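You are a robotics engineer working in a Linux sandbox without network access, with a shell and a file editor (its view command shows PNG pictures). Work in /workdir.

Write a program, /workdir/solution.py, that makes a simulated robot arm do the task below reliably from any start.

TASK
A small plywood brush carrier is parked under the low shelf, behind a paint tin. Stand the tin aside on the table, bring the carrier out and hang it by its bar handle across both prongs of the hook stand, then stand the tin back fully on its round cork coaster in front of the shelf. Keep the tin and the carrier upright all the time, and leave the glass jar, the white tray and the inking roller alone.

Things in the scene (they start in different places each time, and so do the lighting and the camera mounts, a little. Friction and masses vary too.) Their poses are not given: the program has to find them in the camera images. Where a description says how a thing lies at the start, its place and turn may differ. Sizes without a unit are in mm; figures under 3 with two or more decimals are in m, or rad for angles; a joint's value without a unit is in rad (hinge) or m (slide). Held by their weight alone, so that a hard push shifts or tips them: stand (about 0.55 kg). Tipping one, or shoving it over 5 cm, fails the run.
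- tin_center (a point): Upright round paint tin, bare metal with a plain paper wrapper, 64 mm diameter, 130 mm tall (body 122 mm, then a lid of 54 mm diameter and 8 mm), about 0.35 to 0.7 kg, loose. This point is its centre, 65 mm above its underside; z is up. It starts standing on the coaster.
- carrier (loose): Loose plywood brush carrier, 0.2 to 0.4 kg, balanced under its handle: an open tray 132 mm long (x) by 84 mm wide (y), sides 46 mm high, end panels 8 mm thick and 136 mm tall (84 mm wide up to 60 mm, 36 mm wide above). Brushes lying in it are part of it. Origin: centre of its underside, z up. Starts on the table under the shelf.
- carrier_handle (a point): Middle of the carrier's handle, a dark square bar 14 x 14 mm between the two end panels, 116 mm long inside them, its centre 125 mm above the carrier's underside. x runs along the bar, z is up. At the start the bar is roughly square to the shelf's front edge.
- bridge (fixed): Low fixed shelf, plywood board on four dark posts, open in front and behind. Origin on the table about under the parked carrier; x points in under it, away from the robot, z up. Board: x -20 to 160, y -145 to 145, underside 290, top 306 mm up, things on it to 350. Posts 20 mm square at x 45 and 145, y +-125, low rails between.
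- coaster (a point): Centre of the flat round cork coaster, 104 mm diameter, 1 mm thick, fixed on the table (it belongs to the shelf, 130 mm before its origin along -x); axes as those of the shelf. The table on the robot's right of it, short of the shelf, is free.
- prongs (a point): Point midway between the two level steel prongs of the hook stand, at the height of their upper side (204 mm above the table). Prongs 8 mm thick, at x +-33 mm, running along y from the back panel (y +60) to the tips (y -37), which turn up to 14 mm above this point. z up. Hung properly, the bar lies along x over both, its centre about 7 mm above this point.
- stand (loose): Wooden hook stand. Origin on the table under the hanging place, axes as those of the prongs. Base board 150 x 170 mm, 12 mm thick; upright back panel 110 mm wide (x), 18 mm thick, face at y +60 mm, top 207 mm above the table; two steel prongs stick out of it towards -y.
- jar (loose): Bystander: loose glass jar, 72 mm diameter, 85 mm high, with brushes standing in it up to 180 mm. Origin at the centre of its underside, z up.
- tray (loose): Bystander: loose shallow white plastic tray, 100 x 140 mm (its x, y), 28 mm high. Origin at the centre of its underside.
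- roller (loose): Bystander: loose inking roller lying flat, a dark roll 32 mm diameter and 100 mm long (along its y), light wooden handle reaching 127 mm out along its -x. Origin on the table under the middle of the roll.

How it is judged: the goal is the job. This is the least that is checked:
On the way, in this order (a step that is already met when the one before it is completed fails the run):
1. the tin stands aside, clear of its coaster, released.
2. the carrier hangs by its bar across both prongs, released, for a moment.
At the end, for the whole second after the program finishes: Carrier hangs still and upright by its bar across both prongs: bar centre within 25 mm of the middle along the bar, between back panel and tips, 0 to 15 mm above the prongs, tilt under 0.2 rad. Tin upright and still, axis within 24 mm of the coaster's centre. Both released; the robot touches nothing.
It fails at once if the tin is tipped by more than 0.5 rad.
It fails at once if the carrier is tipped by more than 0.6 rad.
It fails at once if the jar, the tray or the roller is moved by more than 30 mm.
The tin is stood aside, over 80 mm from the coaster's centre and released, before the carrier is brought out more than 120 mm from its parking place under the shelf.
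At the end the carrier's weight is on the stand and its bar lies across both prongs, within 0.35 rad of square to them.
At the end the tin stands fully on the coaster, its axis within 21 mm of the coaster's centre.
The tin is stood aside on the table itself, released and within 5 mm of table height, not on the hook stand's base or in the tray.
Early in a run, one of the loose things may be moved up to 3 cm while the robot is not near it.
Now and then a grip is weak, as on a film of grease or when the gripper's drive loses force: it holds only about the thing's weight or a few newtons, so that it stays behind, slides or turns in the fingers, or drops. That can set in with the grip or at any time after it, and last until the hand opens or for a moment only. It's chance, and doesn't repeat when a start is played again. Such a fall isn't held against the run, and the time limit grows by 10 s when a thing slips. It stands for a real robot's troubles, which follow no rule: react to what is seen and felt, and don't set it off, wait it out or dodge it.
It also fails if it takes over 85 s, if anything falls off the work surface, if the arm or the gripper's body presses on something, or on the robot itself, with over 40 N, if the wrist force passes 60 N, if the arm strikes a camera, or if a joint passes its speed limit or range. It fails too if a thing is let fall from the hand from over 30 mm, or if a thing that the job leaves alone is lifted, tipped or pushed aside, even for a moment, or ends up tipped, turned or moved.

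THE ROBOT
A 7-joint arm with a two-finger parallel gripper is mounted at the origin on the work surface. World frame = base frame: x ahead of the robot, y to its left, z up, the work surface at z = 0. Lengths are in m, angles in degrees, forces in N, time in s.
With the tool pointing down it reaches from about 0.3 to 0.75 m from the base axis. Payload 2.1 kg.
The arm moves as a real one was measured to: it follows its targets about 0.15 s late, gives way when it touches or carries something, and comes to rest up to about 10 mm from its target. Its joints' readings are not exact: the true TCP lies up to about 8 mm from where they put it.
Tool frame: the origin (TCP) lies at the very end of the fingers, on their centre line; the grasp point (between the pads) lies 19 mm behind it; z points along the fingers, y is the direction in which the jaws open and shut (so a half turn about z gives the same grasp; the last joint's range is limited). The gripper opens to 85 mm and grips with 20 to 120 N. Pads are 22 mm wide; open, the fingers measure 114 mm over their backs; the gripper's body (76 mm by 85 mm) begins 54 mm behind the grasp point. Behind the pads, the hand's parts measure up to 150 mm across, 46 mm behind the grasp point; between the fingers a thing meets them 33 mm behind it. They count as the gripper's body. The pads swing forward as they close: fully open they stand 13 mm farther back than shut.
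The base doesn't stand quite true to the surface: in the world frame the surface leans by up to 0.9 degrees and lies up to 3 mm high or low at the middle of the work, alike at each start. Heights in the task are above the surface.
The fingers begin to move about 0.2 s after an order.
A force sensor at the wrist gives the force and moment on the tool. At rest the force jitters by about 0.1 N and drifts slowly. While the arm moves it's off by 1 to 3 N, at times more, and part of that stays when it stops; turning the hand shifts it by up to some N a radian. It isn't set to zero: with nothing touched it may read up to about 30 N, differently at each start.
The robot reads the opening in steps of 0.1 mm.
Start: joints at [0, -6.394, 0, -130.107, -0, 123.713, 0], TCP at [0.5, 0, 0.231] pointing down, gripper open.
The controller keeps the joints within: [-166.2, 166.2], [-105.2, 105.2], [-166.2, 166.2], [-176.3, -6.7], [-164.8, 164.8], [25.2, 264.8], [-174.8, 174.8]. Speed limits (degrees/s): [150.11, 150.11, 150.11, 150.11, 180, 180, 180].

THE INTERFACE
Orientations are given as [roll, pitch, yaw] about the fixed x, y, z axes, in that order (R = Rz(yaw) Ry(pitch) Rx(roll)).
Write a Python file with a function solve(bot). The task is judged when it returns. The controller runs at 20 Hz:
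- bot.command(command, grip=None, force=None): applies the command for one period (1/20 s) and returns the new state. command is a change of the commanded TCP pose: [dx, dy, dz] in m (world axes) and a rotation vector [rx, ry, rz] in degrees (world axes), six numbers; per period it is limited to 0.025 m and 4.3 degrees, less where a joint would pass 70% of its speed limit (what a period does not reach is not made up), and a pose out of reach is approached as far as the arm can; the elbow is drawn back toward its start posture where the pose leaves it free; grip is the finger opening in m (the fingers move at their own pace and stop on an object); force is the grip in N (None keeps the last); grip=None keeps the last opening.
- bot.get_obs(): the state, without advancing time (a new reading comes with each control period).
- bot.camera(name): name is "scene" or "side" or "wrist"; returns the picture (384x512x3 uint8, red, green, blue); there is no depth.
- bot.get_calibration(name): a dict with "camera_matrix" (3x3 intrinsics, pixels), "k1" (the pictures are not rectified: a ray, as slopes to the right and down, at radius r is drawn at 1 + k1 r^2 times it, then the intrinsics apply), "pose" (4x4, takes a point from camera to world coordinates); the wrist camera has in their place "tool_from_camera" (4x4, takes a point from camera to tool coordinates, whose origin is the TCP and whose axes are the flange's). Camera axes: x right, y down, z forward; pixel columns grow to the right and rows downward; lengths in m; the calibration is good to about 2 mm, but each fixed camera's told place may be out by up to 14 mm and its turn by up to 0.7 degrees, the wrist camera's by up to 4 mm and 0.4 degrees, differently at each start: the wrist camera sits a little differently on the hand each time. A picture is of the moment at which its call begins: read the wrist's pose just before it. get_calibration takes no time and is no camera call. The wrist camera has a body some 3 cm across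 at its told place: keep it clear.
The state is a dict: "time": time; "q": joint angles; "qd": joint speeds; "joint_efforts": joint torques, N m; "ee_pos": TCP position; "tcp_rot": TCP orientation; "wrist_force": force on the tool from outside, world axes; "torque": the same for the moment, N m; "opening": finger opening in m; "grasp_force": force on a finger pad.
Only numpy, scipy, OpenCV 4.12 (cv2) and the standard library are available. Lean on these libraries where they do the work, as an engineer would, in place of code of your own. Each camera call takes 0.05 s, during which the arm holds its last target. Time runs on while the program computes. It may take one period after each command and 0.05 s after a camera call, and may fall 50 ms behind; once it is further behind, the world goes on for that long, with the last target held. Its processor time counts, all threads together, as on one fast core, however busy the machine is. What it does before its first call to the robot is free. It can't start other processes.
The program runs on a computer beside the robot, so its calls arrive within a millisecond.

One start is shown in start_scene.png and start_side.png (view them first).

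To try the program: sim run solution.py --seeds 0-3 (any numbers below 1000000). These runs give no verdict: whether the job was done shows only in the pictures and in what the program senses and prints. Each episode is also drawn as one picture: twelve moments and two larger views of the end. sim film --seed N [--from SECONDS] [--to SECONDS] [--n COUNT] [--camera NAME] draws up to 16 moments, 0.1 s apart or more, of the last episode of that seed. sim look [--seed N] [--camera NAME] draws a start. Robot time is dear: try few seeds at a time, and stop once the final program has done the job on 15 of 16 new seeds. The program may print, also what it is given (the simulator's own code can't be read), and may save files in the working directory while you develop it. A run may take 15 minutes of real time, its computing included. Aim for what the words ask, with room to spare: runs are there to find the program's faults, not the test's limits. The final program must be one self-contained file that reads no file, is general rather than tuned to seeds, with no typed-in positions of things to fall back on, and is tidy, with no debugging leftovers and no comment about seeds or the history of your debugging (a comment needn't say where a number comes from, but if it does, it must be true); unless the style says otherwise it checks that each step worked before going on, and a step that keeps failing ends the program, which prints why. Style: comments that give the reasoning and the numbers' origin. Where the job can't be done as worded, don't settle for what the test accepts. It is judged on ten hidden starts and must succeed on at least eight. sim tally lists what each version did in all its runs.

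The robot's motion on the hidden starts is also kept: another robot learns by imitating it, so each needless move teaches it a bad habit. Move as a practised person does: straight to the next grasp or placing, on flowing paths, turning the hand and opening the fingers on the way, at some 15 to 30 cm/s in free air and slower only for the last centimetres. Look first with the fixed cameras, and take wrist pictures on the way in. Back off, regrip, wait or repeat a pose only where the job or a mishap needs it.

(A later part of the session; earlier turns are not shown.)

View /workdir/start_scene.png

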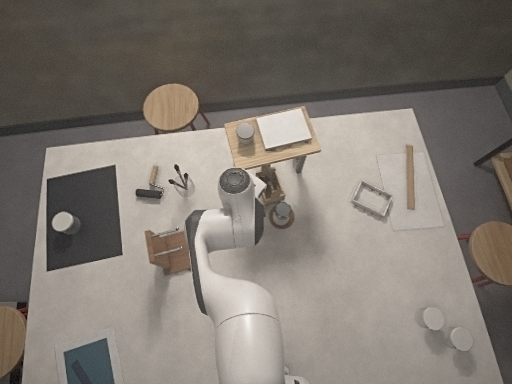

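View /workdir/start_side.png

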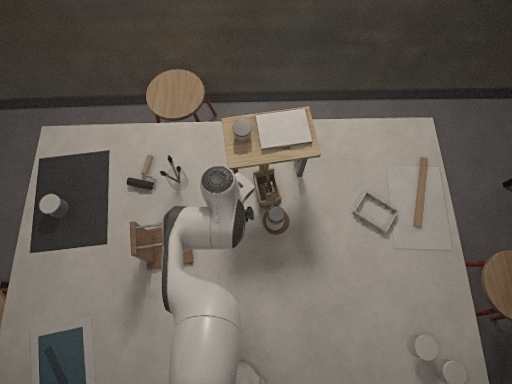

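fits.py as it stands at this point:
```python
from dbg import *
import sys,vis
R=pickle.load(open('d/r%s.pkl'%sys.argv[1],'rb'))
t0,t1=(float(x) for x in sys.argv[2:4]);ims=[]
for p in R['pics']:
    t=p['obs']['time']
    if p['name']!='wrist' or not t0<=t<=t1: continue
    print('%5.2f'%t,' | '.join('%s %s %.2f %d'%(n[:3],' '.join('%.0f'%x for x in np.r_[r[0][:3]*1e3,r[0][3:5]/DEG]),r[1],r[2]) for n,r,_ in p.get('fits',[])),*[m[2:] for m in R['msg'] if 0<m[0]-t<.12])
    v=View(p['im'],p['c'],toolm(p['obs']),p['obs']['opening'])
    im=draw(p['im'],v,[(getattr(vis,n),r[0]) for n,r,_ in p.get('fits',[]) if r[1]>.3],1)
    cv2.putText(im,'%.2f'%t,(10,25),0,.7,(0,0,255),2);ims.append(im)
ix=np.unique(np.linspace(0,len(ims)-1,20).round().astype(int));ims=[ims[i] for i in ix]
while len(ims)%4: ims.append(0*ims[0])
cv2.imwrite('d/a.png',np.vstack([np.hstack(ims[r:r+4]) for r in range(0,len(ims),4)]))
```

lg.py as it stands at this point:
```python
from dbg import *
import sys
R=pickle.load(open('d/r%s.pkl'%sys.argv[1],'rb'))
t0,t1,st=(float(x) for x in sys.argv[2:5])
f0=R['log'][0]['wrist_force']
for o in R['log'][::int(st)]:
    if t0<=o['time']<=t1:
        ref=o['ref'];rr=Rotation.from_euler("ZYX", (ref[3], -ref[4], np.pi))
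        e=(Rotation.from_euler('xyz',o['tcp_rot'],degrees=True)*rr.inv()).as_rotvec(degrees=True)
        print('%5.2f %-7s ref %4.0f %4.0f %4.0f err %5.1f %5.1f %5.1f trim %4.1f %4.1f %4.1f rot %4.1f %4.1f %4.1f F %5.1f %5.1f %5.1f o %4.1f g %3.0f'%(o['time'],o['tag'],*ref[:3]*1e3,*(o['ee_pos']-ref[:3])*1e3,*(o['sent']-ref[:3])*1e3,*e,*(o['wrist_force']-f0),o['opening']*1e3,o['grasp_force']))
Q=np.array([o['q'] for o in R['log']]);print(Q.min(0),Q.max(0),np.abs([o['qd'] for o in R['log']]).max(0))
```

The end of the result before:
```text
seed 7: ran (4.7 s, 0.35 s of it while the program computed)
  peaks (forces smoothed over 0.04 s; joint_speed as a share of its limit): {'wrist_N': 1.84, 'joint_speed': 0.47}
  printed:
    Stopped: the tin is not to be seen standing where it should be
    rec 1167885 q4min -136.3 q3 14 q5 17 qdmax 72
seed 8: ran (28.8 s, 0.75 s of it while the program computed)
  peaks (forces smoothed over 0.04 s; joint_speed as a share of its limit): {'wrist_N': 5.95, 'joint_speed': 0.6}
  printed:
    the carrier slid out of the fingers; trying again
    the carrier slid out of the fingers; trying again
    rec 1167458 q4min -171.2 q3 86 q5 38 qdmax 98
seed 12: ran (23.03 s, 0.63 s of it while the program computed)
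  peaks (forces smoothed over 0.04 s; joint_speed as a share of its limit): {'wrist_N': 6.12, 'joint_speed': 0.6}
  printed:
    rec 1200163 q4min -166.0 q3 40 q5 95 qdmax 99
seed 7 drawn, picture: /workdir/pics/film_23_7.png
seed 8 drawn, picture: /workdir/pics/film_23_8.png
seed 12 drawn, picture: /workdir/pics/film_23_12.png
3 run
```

```bash
cd /workdir; python3 fits.py 1167885 0 30 | cut -c1-230; cp d/a.png d/b.png; python3 fits.py 1167458 0 30| cut -c1-200; python3 fits.py 1167458 6 20 >/dev/null; python3 lg.py 1167458 7 16 2
```

View /workdir/d/b.png

View /workdir/d/a.png

```text
 0.39 COA 700 239 0 0 0 0.00 0 | COA 712 239 0 0 0 0.00 0 | TIN 700 239 0 0 0 0.00 0 | TIN 659 258 -0 0 -0 0.11 0 | STA 397 329 0 14 -0 0.62 11 | STA 405 327 7 14 -0 0.94 38
 0.65 TIN 700 239 0 0 0 0.00 0 | TIN 658 265 0 0 0 0.19 1 | COA 700 239 0 0 0 0.00 0 | COA 712 239 0 0 0 0.00 0
 0.90 TIN 700 239 0 0 0 0.00 0 | TIN 653 247 -0 0 -0 0.10 0 | COA 700 239 0 0 0 0.00 0 | COA 724 239 0 0 0 0.00 0
 1.15 TIN 700 239 0 0 -0 0.00 0 | TIN 672 278 -0 0 -0 0.17 1 | COA 700 240 0 0 0 0.00 0 | COA 744 232 0 0 -0 0.00 0
 1.40 TIN 698 239 -0 0 -0 0.00 0 | TIN 672 278 -0 0 -0 0.10 3 | COA 701 239 0 0 -0 0.00 0 | COA 728 223 -0 0 -0 0.00 0
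 1.65 TIN 711 237 0 0 0 0.10 3 | TIN 739 232 -1 0 0 0.20 7 | COA 700 241 0 0 -0 0.00 0 | COA 703 247 -0 0 -0 0.00 0
 1.90 TIN 691 237 8 0 -0 0.13 8 | TIN 758 221 -4 0 0 0.25 16 | COA 700 239 0 0 -0 0.00 0 | COA 724 228 0 0 -0 0.00 0
 2.15 TIN 701 240 -1 0 0 0.10 5 | TIN 724 251 2 0 0 0.16 9 | COA 700 240 0 0 -0 0.00 0 | COA 660 232 0 0 -0 0.00 0
 2.40 TIN 697 240 -0 0 -0 0.12 5 | TIN 735 248 0 0 0 0.18 12 | COA 697 238 -0 0 0 0.00 0 | COA 656 232 0 0 -0 0.00 0
 2.65 TIN 699 239 -1 0 -0 0.12 4 | TIN 732 248 1 0 0 0.18 11 | COA 700 240 -0 0 -0 0.00 0 | COA 655 238 -0 0 0 0.00 0
 2.90 TIN 699 239 -1 0 -0 0.10 4 | TIN 732 248 0 0 0 0.19 13 | COA 700 240 0 0 -0 0.00 0 | COA 656 236 0 0 0 0.00 0
 3.15 TIN 699 240 -0 0 -0 0.10 3 | TIN 732 247 1 0 0 0.19 12 | COA 700 241 0 0 -0 0.00 0 | COA 656 227 0 0 -0 0.00 0
 0.41 COA 507 -78 3 0 -0 0.68 19 | COA 507 -78 3 0 -0 0.68 19 | TIN 500 -80 0 0 -0 0.77 63 | TIN 498 -79 5 0 -0 0.87 72 | STA 407 318 7 11 -0 0.77 29 | STA 407 318 7 10 -0 0.79 30
 0.65 TIN 498 -79 5 0 -1 0.86 74 | TIN 498 -79 5 0 -1 0.86 74 | COA 507 -78 4 0 -0 0.68 19 | COA 507 -78 4 0 -0 0.68 19
 0.90 TIN 498 -79 5 0 -1 0.89 76 | COA 507 -77 4 0 0 0.69 19 | COA 507 -77 4 0 0 0.69 19
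 1.15 TIN 499 -77 5 0 -1 0.83 67 | COA 508 -76 4 0 -0 0.68 19 | COA 508 -76 4 0 -0 0.68 19
 1.40 TIN 499 -75 5 0 -1 0.86 69 | COA 508 -73 6 0 -0 0.71 21
 1.65 TIN 500 -72 6 0 -0 0.81 61 | COA 507 -70 7 0 -0 0.69 20 | COA 507 -70 7 0 -0 0.69 20
 1.90 TIN 500 -70 6 0 0 0.85 60 | COA 507 -67 8 0 -0 0.69 20 | COA 507 -67 8 0 -0 0.71 21
 2.15 TIN 500 -69 7 0 -0 0.88 60 | COA 506 -66 8 0 -0 0.69 21 | COA 506 -66 8 0 -0 0.69 21
 3.00 TIN 497 -68 12 -0 -2 0.79 24
 3.60 TIN 497 -66 22 -0 -3 0.75 22 ('inhand', '0.6 -0.4 0.94')
 3.85 TIN 494 -66 32 -0 -3 0.70 22 ('inhand', '0.7 -0.1 0.89')
 4.10 TIN 490 -85 30 -2 -2 0.70 20 ('inhand', '0.2 0.2 0.89')
 4.35 TIN 497 -144 33 -8 -1 0.64 17 ('inhand', '0.8 -0.1 0.81')
 4.60 TIN 507 -187 27 -12 -1 0.58 14 ('inhand', '0.6 -0.0 0.74')
 4.85 TIN 513 -206 13 -14 -1 0.76 22 ('inhand', '0.9 0.0 0.96')
 5.35 TIN 519 -207 9 0 -1 0.82 28 | TIN 519 -207 9 0 -2 0.84 30
 5.60 TIN 519 -207 9 0 -1 0.81 28
 5.85 CAR 642 -56 3 8 -0 0.41 22 | CAR 667 -49 6 5 -0 0.44 23
 6.10 CAR 644 -56 1 9 0 0.30 14 | CAR 658 -50 9 6 -1 0.59 44
 6.35 CAR 646 -52 12 6 -0 0.66 38 | CAR 641 -52 12 6 -1 0.81 59
 6.60 CAR 640 -53 12 6 -0 0.79 44
 6.85 CAR 638 -53 11 6 -0 0.74 29
 7.10 CAR 638 -54 10 6 -0 0.81 42
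 7.35 CAR 638 -55 10 6 -0 0.74 39
 8.20 CAR 639 -55 10 6 -0 0.79 22
 8.70 CAR 640 -56 16 5 -0 0.59 12 ('inhand', '1.9 1.1 0.75')
 9.45 CAR 640 -57 9 5 -1 0.66 40 | CAR 643 -58 8 6 -1 0.64 42
 9.70 CAR 638 -57 11 5 -1 0.73 43 ('157 -411 129',)
 9.95 CAR 636 -56 12 5 -0 0.76 29 | CAR 643 -56 11 6 -0 0.65 21
10.20 CAR 637 -56 10 5 -0 0.84 39
10.45 CAR 637 -56 10 5 -0 0.76 48
11.50 CAR 639 -57 10 5 -0 0.77 22
12.00 CAR 641 -59 18 5 -0 0.68 15 ('inhand', '1.3 0.8 0.88')
12.75 CAR 640 -59 10 4 -1 0.73 47 | CAR 646 -61 8 6 -1 0.55 33
13.00 CAR 639 -59 11 4 -1 0.71 40 | CAR 645 -60 11 6 -0 0.65 38
13.25 CAR 635 -59 12 4 -0 0.76 34
13.50 CAR 637 -59 10 5 -0 0.81 43
13.75 CAR 640 -59 10 5 -1 0.75 52
14.65 CAR 640 -59 10 4 -1 0.77 23
15.25 CAR 645 -62 22 4 -2 0.79 22 ('inhand', '0.4 -0.3 1.04')
15.50 CAR 642 -62 30 5 -2 0.79 22 | STA 407 318 7 10 0 0.00 0 | STA 407 318 7 7 0 0.00 0 ('inhand', '0.5 -0.4 1.04')
15.75 CAR 616 -60 23 4 -0 0.80 24 | STA 407 318 7 10 0 0.00 0 | STA 407 318 7 7 0 0.00 0 ('inhand', '0.6 0.3 1.04')
16.00 CAR 567 -57 26 4 -2 0.79 25 | STA 407 318 7 10 0 0.00 0 | STA 407 318 7 7 0 0.00 0 ('inhand', '1.6 -0.9 1.03')
16.25 CAR 540 -36 38 5 -2 0.78 24 | STA 407 318 7 10 0 0.00 0 | STA 407 318 7 14 0 0.00 0 ('inhand', '1.4 -0.9 1.02')
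16.50 CAR 531 20 58 7 -3 0.74 24 | STA 407 318 7 10 0 0.00 0 | STA 419 322 7 10 0 0.00 0 ('inhand', '1.4 -0.9 0.97')
16.75 CAR 510 59 71 7 -2 0.80 28 | STA 407 327 7 11 -0 0.52 2 | STA 418 339 7 12 -0 1.00 6 ('inhand', '1.0 0.4 1.05')
17.00 CAR 491 99 86 6 -1 0.84 28 | STA 410 316 7 10 -0 0.41 0 | STA 420 339 7 10 -0 0.97 11 ('inhand', '1.1 0.2 1.10')
17.25 CAR 470 145 103 6 -1 0.82 30 | STA 418 336 9 10 -0 0.78 14 ('inhand', '1.2 0.2 1.07')
17.50 CAR 452 190 118 7 -1 0.78 27 | STA 412 327 17 10 -0 0.88 22 ('inhand', '1.3 0.2 1.01')
17.75 CAR 448 222 127 8 -1 0.71 22 | STA 411 326 15 11 -0 0.89 26 ('inhand', '0.7 -0.4 0.93')
18.00 CAR 431 244 125 7 0 0.74 27 | STA 411 325 15 12 -0 0.82 33 ('inhand', '0.8 0.0 0.97')
18.25 CAR 421 266 131 7 -0 0.68 25 | STA 413 326 13 12 -0 0.77 49 ('inhand', '1.3 0.2 0.88')
18.50 CAR 411 298 132 8 0 0.72 22 | STA 414 326 12 12 -0 0.70 36 ('inhand', '2.1 0.7 0.94')
18.75 CAR 412 308 126 8 -0 0.74 27 | STA 413 324 11 12 -0 0.69 29 | STA 412 322 13 12 -0 0.72 33 ('inhand', '1.8 0.2 0.96')
19.00 CAR 415 301 115 7 -1 0.68 23 | STA 413 322 11 12 0 0.63 36 | STA 412 322 12 13 0 0.70 39 ('inhand', '0.6 -0.6 0.88')
19.25 CAR 417 306 107 7 -1 0.73 20 | STA 412 322 12 13 -0 0.68 38 | STA 410 321 13 13 -0 0.70 36 ('inhand', '0.7 -0.6 0.95')
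19.85 CAR 416 312 98 8 0 0.47 31 | CAR 426 318 99 10 0 0.52 20
20.10 CAR 417 312 99 8 0 0.39 22 | CAR 425 317 99 9 0 0.55 23 ('14 -6 211',)
21.40 TIN 519 -207 9 0 0 0.00 0 | TIN 519 -207 9 0 0 0.00 0 | COA 508 -69 -1 0 -0 1.00 12
21.65 TIN 519 -207 9 0 0 0.00 0 | TIN 536 -165 9 0 0 0.22 0 | COA 508 -69 -1 0 0 1.00 8
21.90 TIN 515 -205 9 0 -0 0.72 3 | TIN 510 -200 9 0 -0 0.69 3 | COA 509 -69 -0 0 0 1.00 12
22.15 TIN 520 -210 1 0 0 0.79 33 | TIN 512 -204 6 0 0 0.38 21 | COA 507 -68 5 0 -0 1.00 17
22.40 TIN 521 -209 3 0 0 0.82 55 | COA 507 -68 8 0 -0 1.00 18
22.65 TIN 521 -208 4 0 0 0.85 57 | COA 505 -68 12 0 -0 1.00 14
22.90 TIN 521 -208 5 0 -0 0.88 60 | COA 504 -68 13 0 -0 1.00 12
23.15 TIN 520 -208 5 0 -0 0.81 48 | COA 503 -68 13 0 -0 1.00 13
23.95 TIN 521 -206 9 -0 -1 0.73 20
24.50 TIN 519 -209 19 0 -1 0.75 22 ('inhand', '0.5 -0.0 1.02')
24.75 TIN 517 -207 31 0 -1 0.67 18 ('inhand', '0.4 -0.0 0.92')
25.00 TIN 510 -183 27 2 -0 0.64 16 ('inhand', '0.4 -0.1 0.88')
25.25 TIN 507 -128 25 7 1 0.60 14 ('inhand', '0.5 -0.4 0.82')
25.50 TIN 501 -83 31 12 0 0.72 21 ('inhand', '1.4 -0.3 0.98')
25.75 TIN 495 -64 30 13 0 0.72 22 ('inhand', '1.7 -0.4 0.98')
26.00 TIN 492 -66 21 13 1 0.72 22 ('inhand', '1.5 -0.4 0.98')
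26.55 TIN 495 -67 13 0 -0 0.51 14 | TIN 507 -69 10 0 -0 0.77 25
26.80 TIN 506 -68 10 0 -0 0.75 26
 7.00         ref  629  -57  182 err  -5.7  -2.0   9.1 trim  1.3 -8.7 -7.6 rot -1.3  0.0 -0.4 F   0.6   0.9   0.0 o 48.0 g   0
 7.10         ref  632  -56  172 err  -8.6  -4.5  13.4 trim  2.8 -8.2 -10.6 rot -1.1  0.4 -0.4 F  -0.2   0.3   0.0 o 48.0 g   0
 7.25         ref  638  -56  157 err -13.3  -4.9  11.8 trim  3.9 -6.7 -8.1 rot -0.7  1.6 -0.2 F  -0.7  -0.2  -1.5 o 48.0 g   0
 7.35         ref  642  -55  146 err -13.5  -5.2  10.5 trim  7.0 -5.5 -8.7 rot -0.5  2.2 -0.1 F  -0.4  -0.2  -1.7 o 48.0 g   0
 7.50         ref  646  -55  132 err  -9.1  -2.1   9.7 trim  8.3 -4.4 -5.3 rot -0.2  2.2  0.1 F  -0.0   0.6   0.4 o 48.0 g   0
 7.60         ref  647  -55  127 err  -5.2   0.5   5.8 trim  8.9 -4.4 -3.7 rot  0.0  2.0  0.3 F   0.2   0.2  -0.7 o 48.0 g   0
 7.70         ref  648  -55  126 err  -1.1   1.9   0.1 trim  8.9 -5.0 -2.4 rot  0.2  1.6  0.4 F   0.1   0.4  -1.5 o 48.0 g   0
 7.80         ref  647  -56  125 err   1.7   1.3  -3.1 trim  8.5 -5.5 -1.2 rot  0.2  1.1  0.4 F   0.3   0.4  -1.1 o 48.0 g   0
 7.90         ref  647  -56  125 err   3.2   0.1  -2.5 trim  7.7 -5.5 -0.3 rot  0.2  0.7  0.3 F  -0.0  -0.2  -1.4 o 42.2 g   0
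 8.00         ref  647  -56  125 err   4.0  -0.5  -0.9 trim  7.7 -5.5 -0.3 rot  0.1  0.4  0.2 F  -0.0   0.0  -0.8 o 27.3 g   0
 8.10         ref  647  -56  125 err   4.4  -0.3  -0.3 trim  7.7 -5.5 -0.3 rot  0.1  0.2  0.3 F   0.1  -1.3   0.2 o 12.8 g  64
 8.20         ref  647  -56  125 err   4.7  -0.1  -0.1 trim  7.7 -5.5 -0.3 rot  0.1  0.2  0.2 F  -0.5  -0.3  -2.4 o 12.8 g  68
 8.35         ref  647  -56  126 err   4.9   0.3  -0.7 trim  5.8 -5.5  2.8 rot  0.1  0.2  0.2 F   0.3   0.1  -1.8 o 13.0 g  53
 8.45         ref  647  -56  130 err   5.1   1.0  -4.7 trim  4.5 -5.8  1.9 rot  0.1  0.1  0.2 F  -0.6  -0.1  -1.7 o 13.8 g  13
 8.55         ref  647  -56  137 err   5.3   1.0 -11.2 trim  3.2 -6.1  2.2 rot  0.2  0.1  0.2 F  -0.2   0.1  -2.4 o 13.8 g  12
 8.65         ref  647  -56  142 err   6.4   0.5 -12.5 trim  1.7 -6.3  3.3 rot  0.2 -0.2  0.1 F  -0.2   0.3  -2.8 o 13.8 g  11
 8.80         ref  647  -56  143 err   8.8  -0.7  -1.4 trim -0.4 -6.3  4.8 rot  0.1 -1.2  0.1 F   0.5   0.9  -1.2 o 13.4 g   9
 8.90         ref  643  -55  143 err  11.6  -0.6   4.0 trim -3.0 -6.0  3.4 rot  0.0 -1.5  0.1 F   1.1   0.5  -1.5 o  5.9 g   0
 9.00         ref  643  -55  143 err   7.4  -0.4   4.6 trim -3.0 -6.0  3.4 rot  0.0 -1.4  0.0 F   0.2  -0.2  -0.4 o  0.0 g   0
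 9.10         ref  643  -55  143 err   2.7  -0.4   2.7 trim -3.0 -6.0  3.4 rot  0.1 -1.0 -0.0 F   0.8  -0.2   0.8 o  0.0 g   1
 9.20         ref  643  -55  143 err   1.7  -0.8   3.4 trim -3.0 -6.0  3.4 rot  0.1 -1.0 -0.1 F  -0.0  -0.1  -0.8 o 13.3 g   0
 9.30         ref  643  -55  143 err   1.2  -0.3   3.0 trim -3.0 -6.0  3.4 rot  0.2 -0.9 -0.1 F   0.0   0.1  -0.8 o 28.3 g   0
 9.40         ref  643  -55  143 err   1.1   0.1   3.0 trim -3.0 -6.0  3.4 rot  0.2 -0.9 -0.1 F   0.2   0.0  -0.9 o 43.2 g   0
 9.60         ref  643  -55  148 err   1.0   0.2  -1.2 trim -3.4 -6.1  2.2 rot  0.3 -0.9 -0.1 F   0.1   0.1  -1.0 o 48.0 g   0
 9.70         ref  643  -55  160 err   1.2   0.2 -12.6 trim -3.7 -6.2  5.1 rot  0.3 -1.0 -0.1 F  -0.3  -0.1  -1.7 o 48.0 g   0
 9.85         ref  641  -56  184 err   6.4   0.3 -22.8 trim -4.5 -6.2  1.9 rot  0.1 -2.1  0.1 F   0.2  -0.2  -2.2 o 48.0 g   0
 9.95         ref  635  -57  190 err  15.4   2.6 -12.5 trim -8.4 -6.7  2.1 rot -0.0 -2.6  0.7 F   1.0   0.6  -0.6 o 48.0 g   0
10.10         ref  624  -59  189 err  19.1   0.9   9.6 trim -9.5 -6.6 -0.1 rot -0.4 -2.3  0.9 F   1.0  -0.1   0.6 o 48.0 g   0
10.20         ref  624  -59  184 err   6.3  -2.5  13.9 trim -10.6 -5.7 -4.7 rot -0.6 -1.4  0.5 F   0.1  -0.3   0.2 o 48.0 g   0
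10.35         ref  629  -58  171 err -14.5  -0.5  13.5 trim -9.8 -5.1 -4.7 rot -0.3  0.3  0.4 F  -0.4   0.6  -1.4 o 48.0 g   0
10.45         ref  633  -58  161 err -20.8  -0.7  16.9 trim -4.6 -5.3 -6.8 rot  0.0  0.9 -0.1 F  -0.4  -0.3  -0.3 o 48.0 g   0
10.60         ref  639  -58  146 err -22.3   0.4  17.8 trim -0.4 -5.3 -5.7 rot  0.1  1.8 -0.5 F   0.1   0.7  -0.3 o 48.0 g   0
10.70         ref  643  -58  136 err -20.1   1.1  15.6 trim  3.6 -5.7 -5.7 rot  0.1  2.4 -0.5 F  -0.4   0.5  -0.5 o 48.0 g   0
10.80         ref  646  -57  129 err -14.8   1.1  10.9 trim  6.4 -6.2 -5.2 rot  0.2  2.5 -0.3 F  -0.1   0.2  -0.8 o 48.0 g   0
10.90         ref  647  -57  126 err  -8.0   0.8   3.7 trim  7.9 -6.4 -4.4 rot  0.3  2.2 -0.1 F  -0.2  -0.2  -1.7 o 48.0 g   0
11.00         ref  647  -57  126 err  -2.1   0.6  -2.6 trim  8.4 -6.6 -3.2 rot  0.4  1.7 -0.0 F   0.3   0.3  -1.5 o 48.0 g   0
11.10         ref  647  -57  126 err   1.8   0.4  -4.5 trim  8.0 -6.7 -1.7 rot  0.4  1.1  0.1 F   0.2   0.0  -1.8 o 48.0 g   0
11.20         ref  647  -57  126 err   3.5   0.2  -2.8 trim  7.1 -6.8 -0.7 rot  0.3  0.7  0.1 F  -0.2   0.2  -0.8 o 42.2 g   0
11.30         ref  647  -57  126 err   4.2  -0.1  -1.3 trim  7.1 -6.8 -0.7 rot  0.3  0.3  0.1 F   0.1   0.2  -0.7 o 27.3 g   0
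11.40         ref  647  -57  126 err   4.5  -0.2  -0.6 trim  7.1 -6.8 -0.7 rot  0.2  0.2  0.2 F  -0.5   1.2  -0.7 o 12.8 g  63
11.50         ref  647  -57  126 err   4.6  -0.2  -0.6 trim  7.1 -6.8 -0.7 rot  0.3  0.2  0.1 F  -0.6   0.2  -0.8 o 12.8 g  68
11.65         ref  647  -57  127 err   4.6  -0.2  -1.3 trim  5.2 -6.7  2.6 rot  0.3  0.2  0.1 F   0.5   0.7  -2.1 o 13.0 g  53
11.75         ref  647  -57  131 err   4.7  -0.2  -5.4 trim  4.0 -6.7  1.9 rot  0.3  0.1  0.1 F  -0.1  -0.2  -1.8 o 14.0 g   8
11.85         ref  647  -57  138 err   5.1  -0.2 -11.2 trim  2.8 -6.6  2.3 rot  0.3 -0.0  0.1 F  -0.2  -0.1  -2.0 o 14.0 g   7
11.95         ref  647  -57  143 err   6.4  -0.7 -11.6 trim  1.3 -6.5  3.2 rot  0.1 -0.4  0.2 F   0.4   0.6  -2.2 o 14.0 g   7
12.10         ref  647  -57  144 err   8.5  -0.8  -0.4 trim -0.8 -6.3  4.4 rot -0.4 -1.4  0.3 F   0.7   1.1  -1.1 o 13.6 g   4
12.20         ref  643  -57  144 err  11.0  -0.6   4.6 trim -3.2 -6.1  2.8 rot -0.6 -1.6  0.3 F   0.1   0.1  -0.6 o  2.8 g   0
12.30         ref  643  -57  144 err   6.8   0.0   4.5 trim -3.2 -6.1  2.8 rot -0.7 -1.4  0.4 F  -0.1   0.2  -0.3 o  0.0 g   0
12.40         ref  643  -57  144 err   2.4   0.6   2.3 trim -3.2 -6.1  2.8 rot -0.7 -1.0  0.4 F   0.9  -0.2   1.0 o -0.0 g   1
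12.50         ref  643  -57  144 err   1.8   0.0   2.8 trim -3.2 -6.1  2.8 rot -0.7 -1.0  0.3 F   0.2  -0.1  -0.6 o 13.3 g   0
12.60         ref  643  -57  144 err   1.3   0.1   2.5 trim -3.2 -6.1  2.8 rot -0.7 -0.9  0.3 F   0.0  -0.1  -1.0 o 28.3 g   0
12.70         ref  643  -57  144 err   1.1   0.2   2.2 trim -3.2 -6.1  2.8 rot -0.7 -0.9  0.3 F   0.1  -0.0  -0.9 o 43.2 g   0
12.85         ref  643  -57  148 err   1.1   0.2  -2.0 trim -3.6 -6.1  1.9 rot -0.7 -0.9  0.3 F   0.2  -0.0  -0.9 o 48.0 g   0
12.95         ref  643  -57  160 err   1.2  -0.2 -13.4 trim -3.9 -6.2  1.5 rot -0.7 -1.0  0.3 F   0.1   0.1  -1.7 o 48.0 g   0
13.10         ref  639  -58  183 err   8.8   1.1 -21.7 trim -4.4 -6.0  2.6 rot -0.3 -2.0  0.2 F   0.1   0.5  -2.1 o 48.0 g   0
13.20         ref  631  -60  188 err  18.4   3.1  -9.3 trim -6.5 -6.1  1.5 rot -0.1 -2.5  0.5 F   0.3   0.2  -1.8 o 48.0 g   0
13.35         ref  627  -61  181 err  12.4  -0.5  15.1 trim -10.2 -6.5  0.1 rot -0.2 -2.0  0.3 F   0.3  -0.1   0.1 o 48.0 g   0
13.45         ref  630  -61  171 err  -3.5  -3.5  21.0 trim -10.9 -5.3 -3.2 rot -0.4 -1.0 -0.0 F  -1.1  -0.9   0.9 o 48.0 g   0
13.60         ref  636  -60  156 err -19.8  -0.2  18.9 trim -8.5 -4.5 -5.9 rot  0.2  0.8 -0.2 F  -0.7   0.0  -1.0 o 48.0 g   0
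13.70         ref  640  -60  145 err -23.7   1.1  17.0 trim -3.2 -5.1 -5.7 rot  0.4  1.8 -0.3 F  -0.7   0.3  -0.9 o 48.0 g   0
13.85         ref  645  -60  132 err -20.3   1.6  12.7 trim  2.5 -5.7 -6.6 rot  0.4  2.6 -0.6 F   0.2  -0.1  -0.0 o 48.0 g   0
13.95         ref  647  -60  127 err -14.4   2.0   7.1 trim  5.7 -6.2 -5.5 rot  0.4  2.6 -0.5 F  -0.0   0.3  -1.1 o 48.0 g   0
14.05         ref  648  -60  126 err  -7.9   1.8   0.1 trim  7.3 -6.7 -4.3 rot  0.5  2.2 -0.4 F  -0.5   0.5  -1.8 o 48.0 g   0
14.15         ref  648  -61  126 err  -2.3   1.0  -3.9 trim  7.8 -6.9 -3.0 rot  0.5  1.7 -0.2 F  -0.3  -0.2  -1.8 o 48.0 g   0
14.25         ref  648  -61  126 err   1.5  -0.2  -3.9 trim  7.4 -6.8 -1.8 rot  0.4  1.1 -0.1 F   0.4   0.0  -1.3 o 48.0 g   0
14.35         ref  648  -61  126 err   3.1  -0.5  -1.9 trim  6.5 -6.6 -1.1 rot  0.3  0.7 -0.0 F   0.2   0.1  -0.9 o 42.2 g   0
14.45         ref  648  -61  126 err   3.6  -0.2  -0.6 trim  6.5 -6.6 -1.1 rot  0.3  0.4  0.0 F   0.1   0.0  -0.9 o 27.3 g   0
14.55         ref  648  -61  126 err   3.9   0.2  -0.1 trim  6.5 -6.6 -1.1 rot  0.2  0.3  0.1 F  -1.0   0.9  -0.7 o 12.8 g  62
14.65         ref  648  -61  126 err   3.9   0.2  -0.1 trim  6.5 -6.6 -1.1 rot  0.3  0.3  0.1 F  -0.7   0.0  -0.8 o 12.6 g  68
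14.80         ref  648  -61  127 err   3.9   0.2  -0.8 trim  5.0 -6.7  2.0 rot  0.3  0.3  0.1 F  -0.5   0.1  -1.0 o 12.6 g  68
14.90         ref  648  -61  131 err   4.0   0.2  -5.0 trim  3.9 -6.8  1.2 rot  0.3  0.3  0.1 F  -0.5   0.2  -1.9 o 12.6 g  68
15.00         ref  648  -61  138 err   4.0   0.2 -11.8 trim  3.0 -6.8  1.6 rot  0.3  0.3  0.1 F  -0.2   0.2  -3.1 o 12.6 g  68
15.10         ref  648  -61  143 err   4.5  -0.0 -14.9 trim  1.9 -6.9  3.0 rot  0.2  0.1  0.1 F   0.1   0.3  -5.1 o 12.6 g  68
15.20         ref  648  -61  144 err   6.0  -0.8 -10.3 trim  0.5 -6.8  5.0 rot -0.1 -0.4  0.1 F   0.1   0.4  -4.9 o 12.6 g  68
15.35         ref  648  -61  144 err   6.1  -1.4  -0.6 trim -1.4 -6.4  6.5 rot -0.5 -1.0  0.1 F   0.2   0.8  -3.8 o 12.6 g  68
15.45         ref  644  -60  144 err   8.0  -1.2   1.7 trim -2.9 -6.0  5.7 rot -0.7 -1.0  0.2 F   0.0   0.2  -3.5 o 12.6 g  68
15.60         ref  623  -59  144 err  21.7  -1.1  -1.0 trim -4.0 -5.8  5.1 rot -0.7 -0.4  0.2 F   0.5   0.3  -4.1 o 12.6 g  68
15.70         ref  603  -58  144 err  31.9  -1.8  -4.4 trim -4.4 -6.0  6.1 rot -0.6  0.1  0.2 F   2.3  -0.4  -3.9 o 12.6 g  68
15.85         ref  577  -56  144 err  31.6  -2.8  -5.8 trim -7.6 -5.8  7.8 rot -0.3  0.2 -0.0 F   0.4  -1.4  -4.4 o 12.6 g  68
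15.95         ref  566  -52  145 err  21.7  -5.8  -6.6 trim -7.4 -5.5  9.5 rot -0.3  0.3 -0.0 F   0.2  -0.8  -4.4 o 12.6 g  68
[ -38.7811  -38.0939   -3.4044 -171.1757  -32.3617  123.7056   -4.7169] [   0.0005   25.613    86.3636 -130.1262   37.6846  233.4577   34.7913] [38.7999 53.9094 57.2782 60.1873 53.4549 98.106  29.0829]
```

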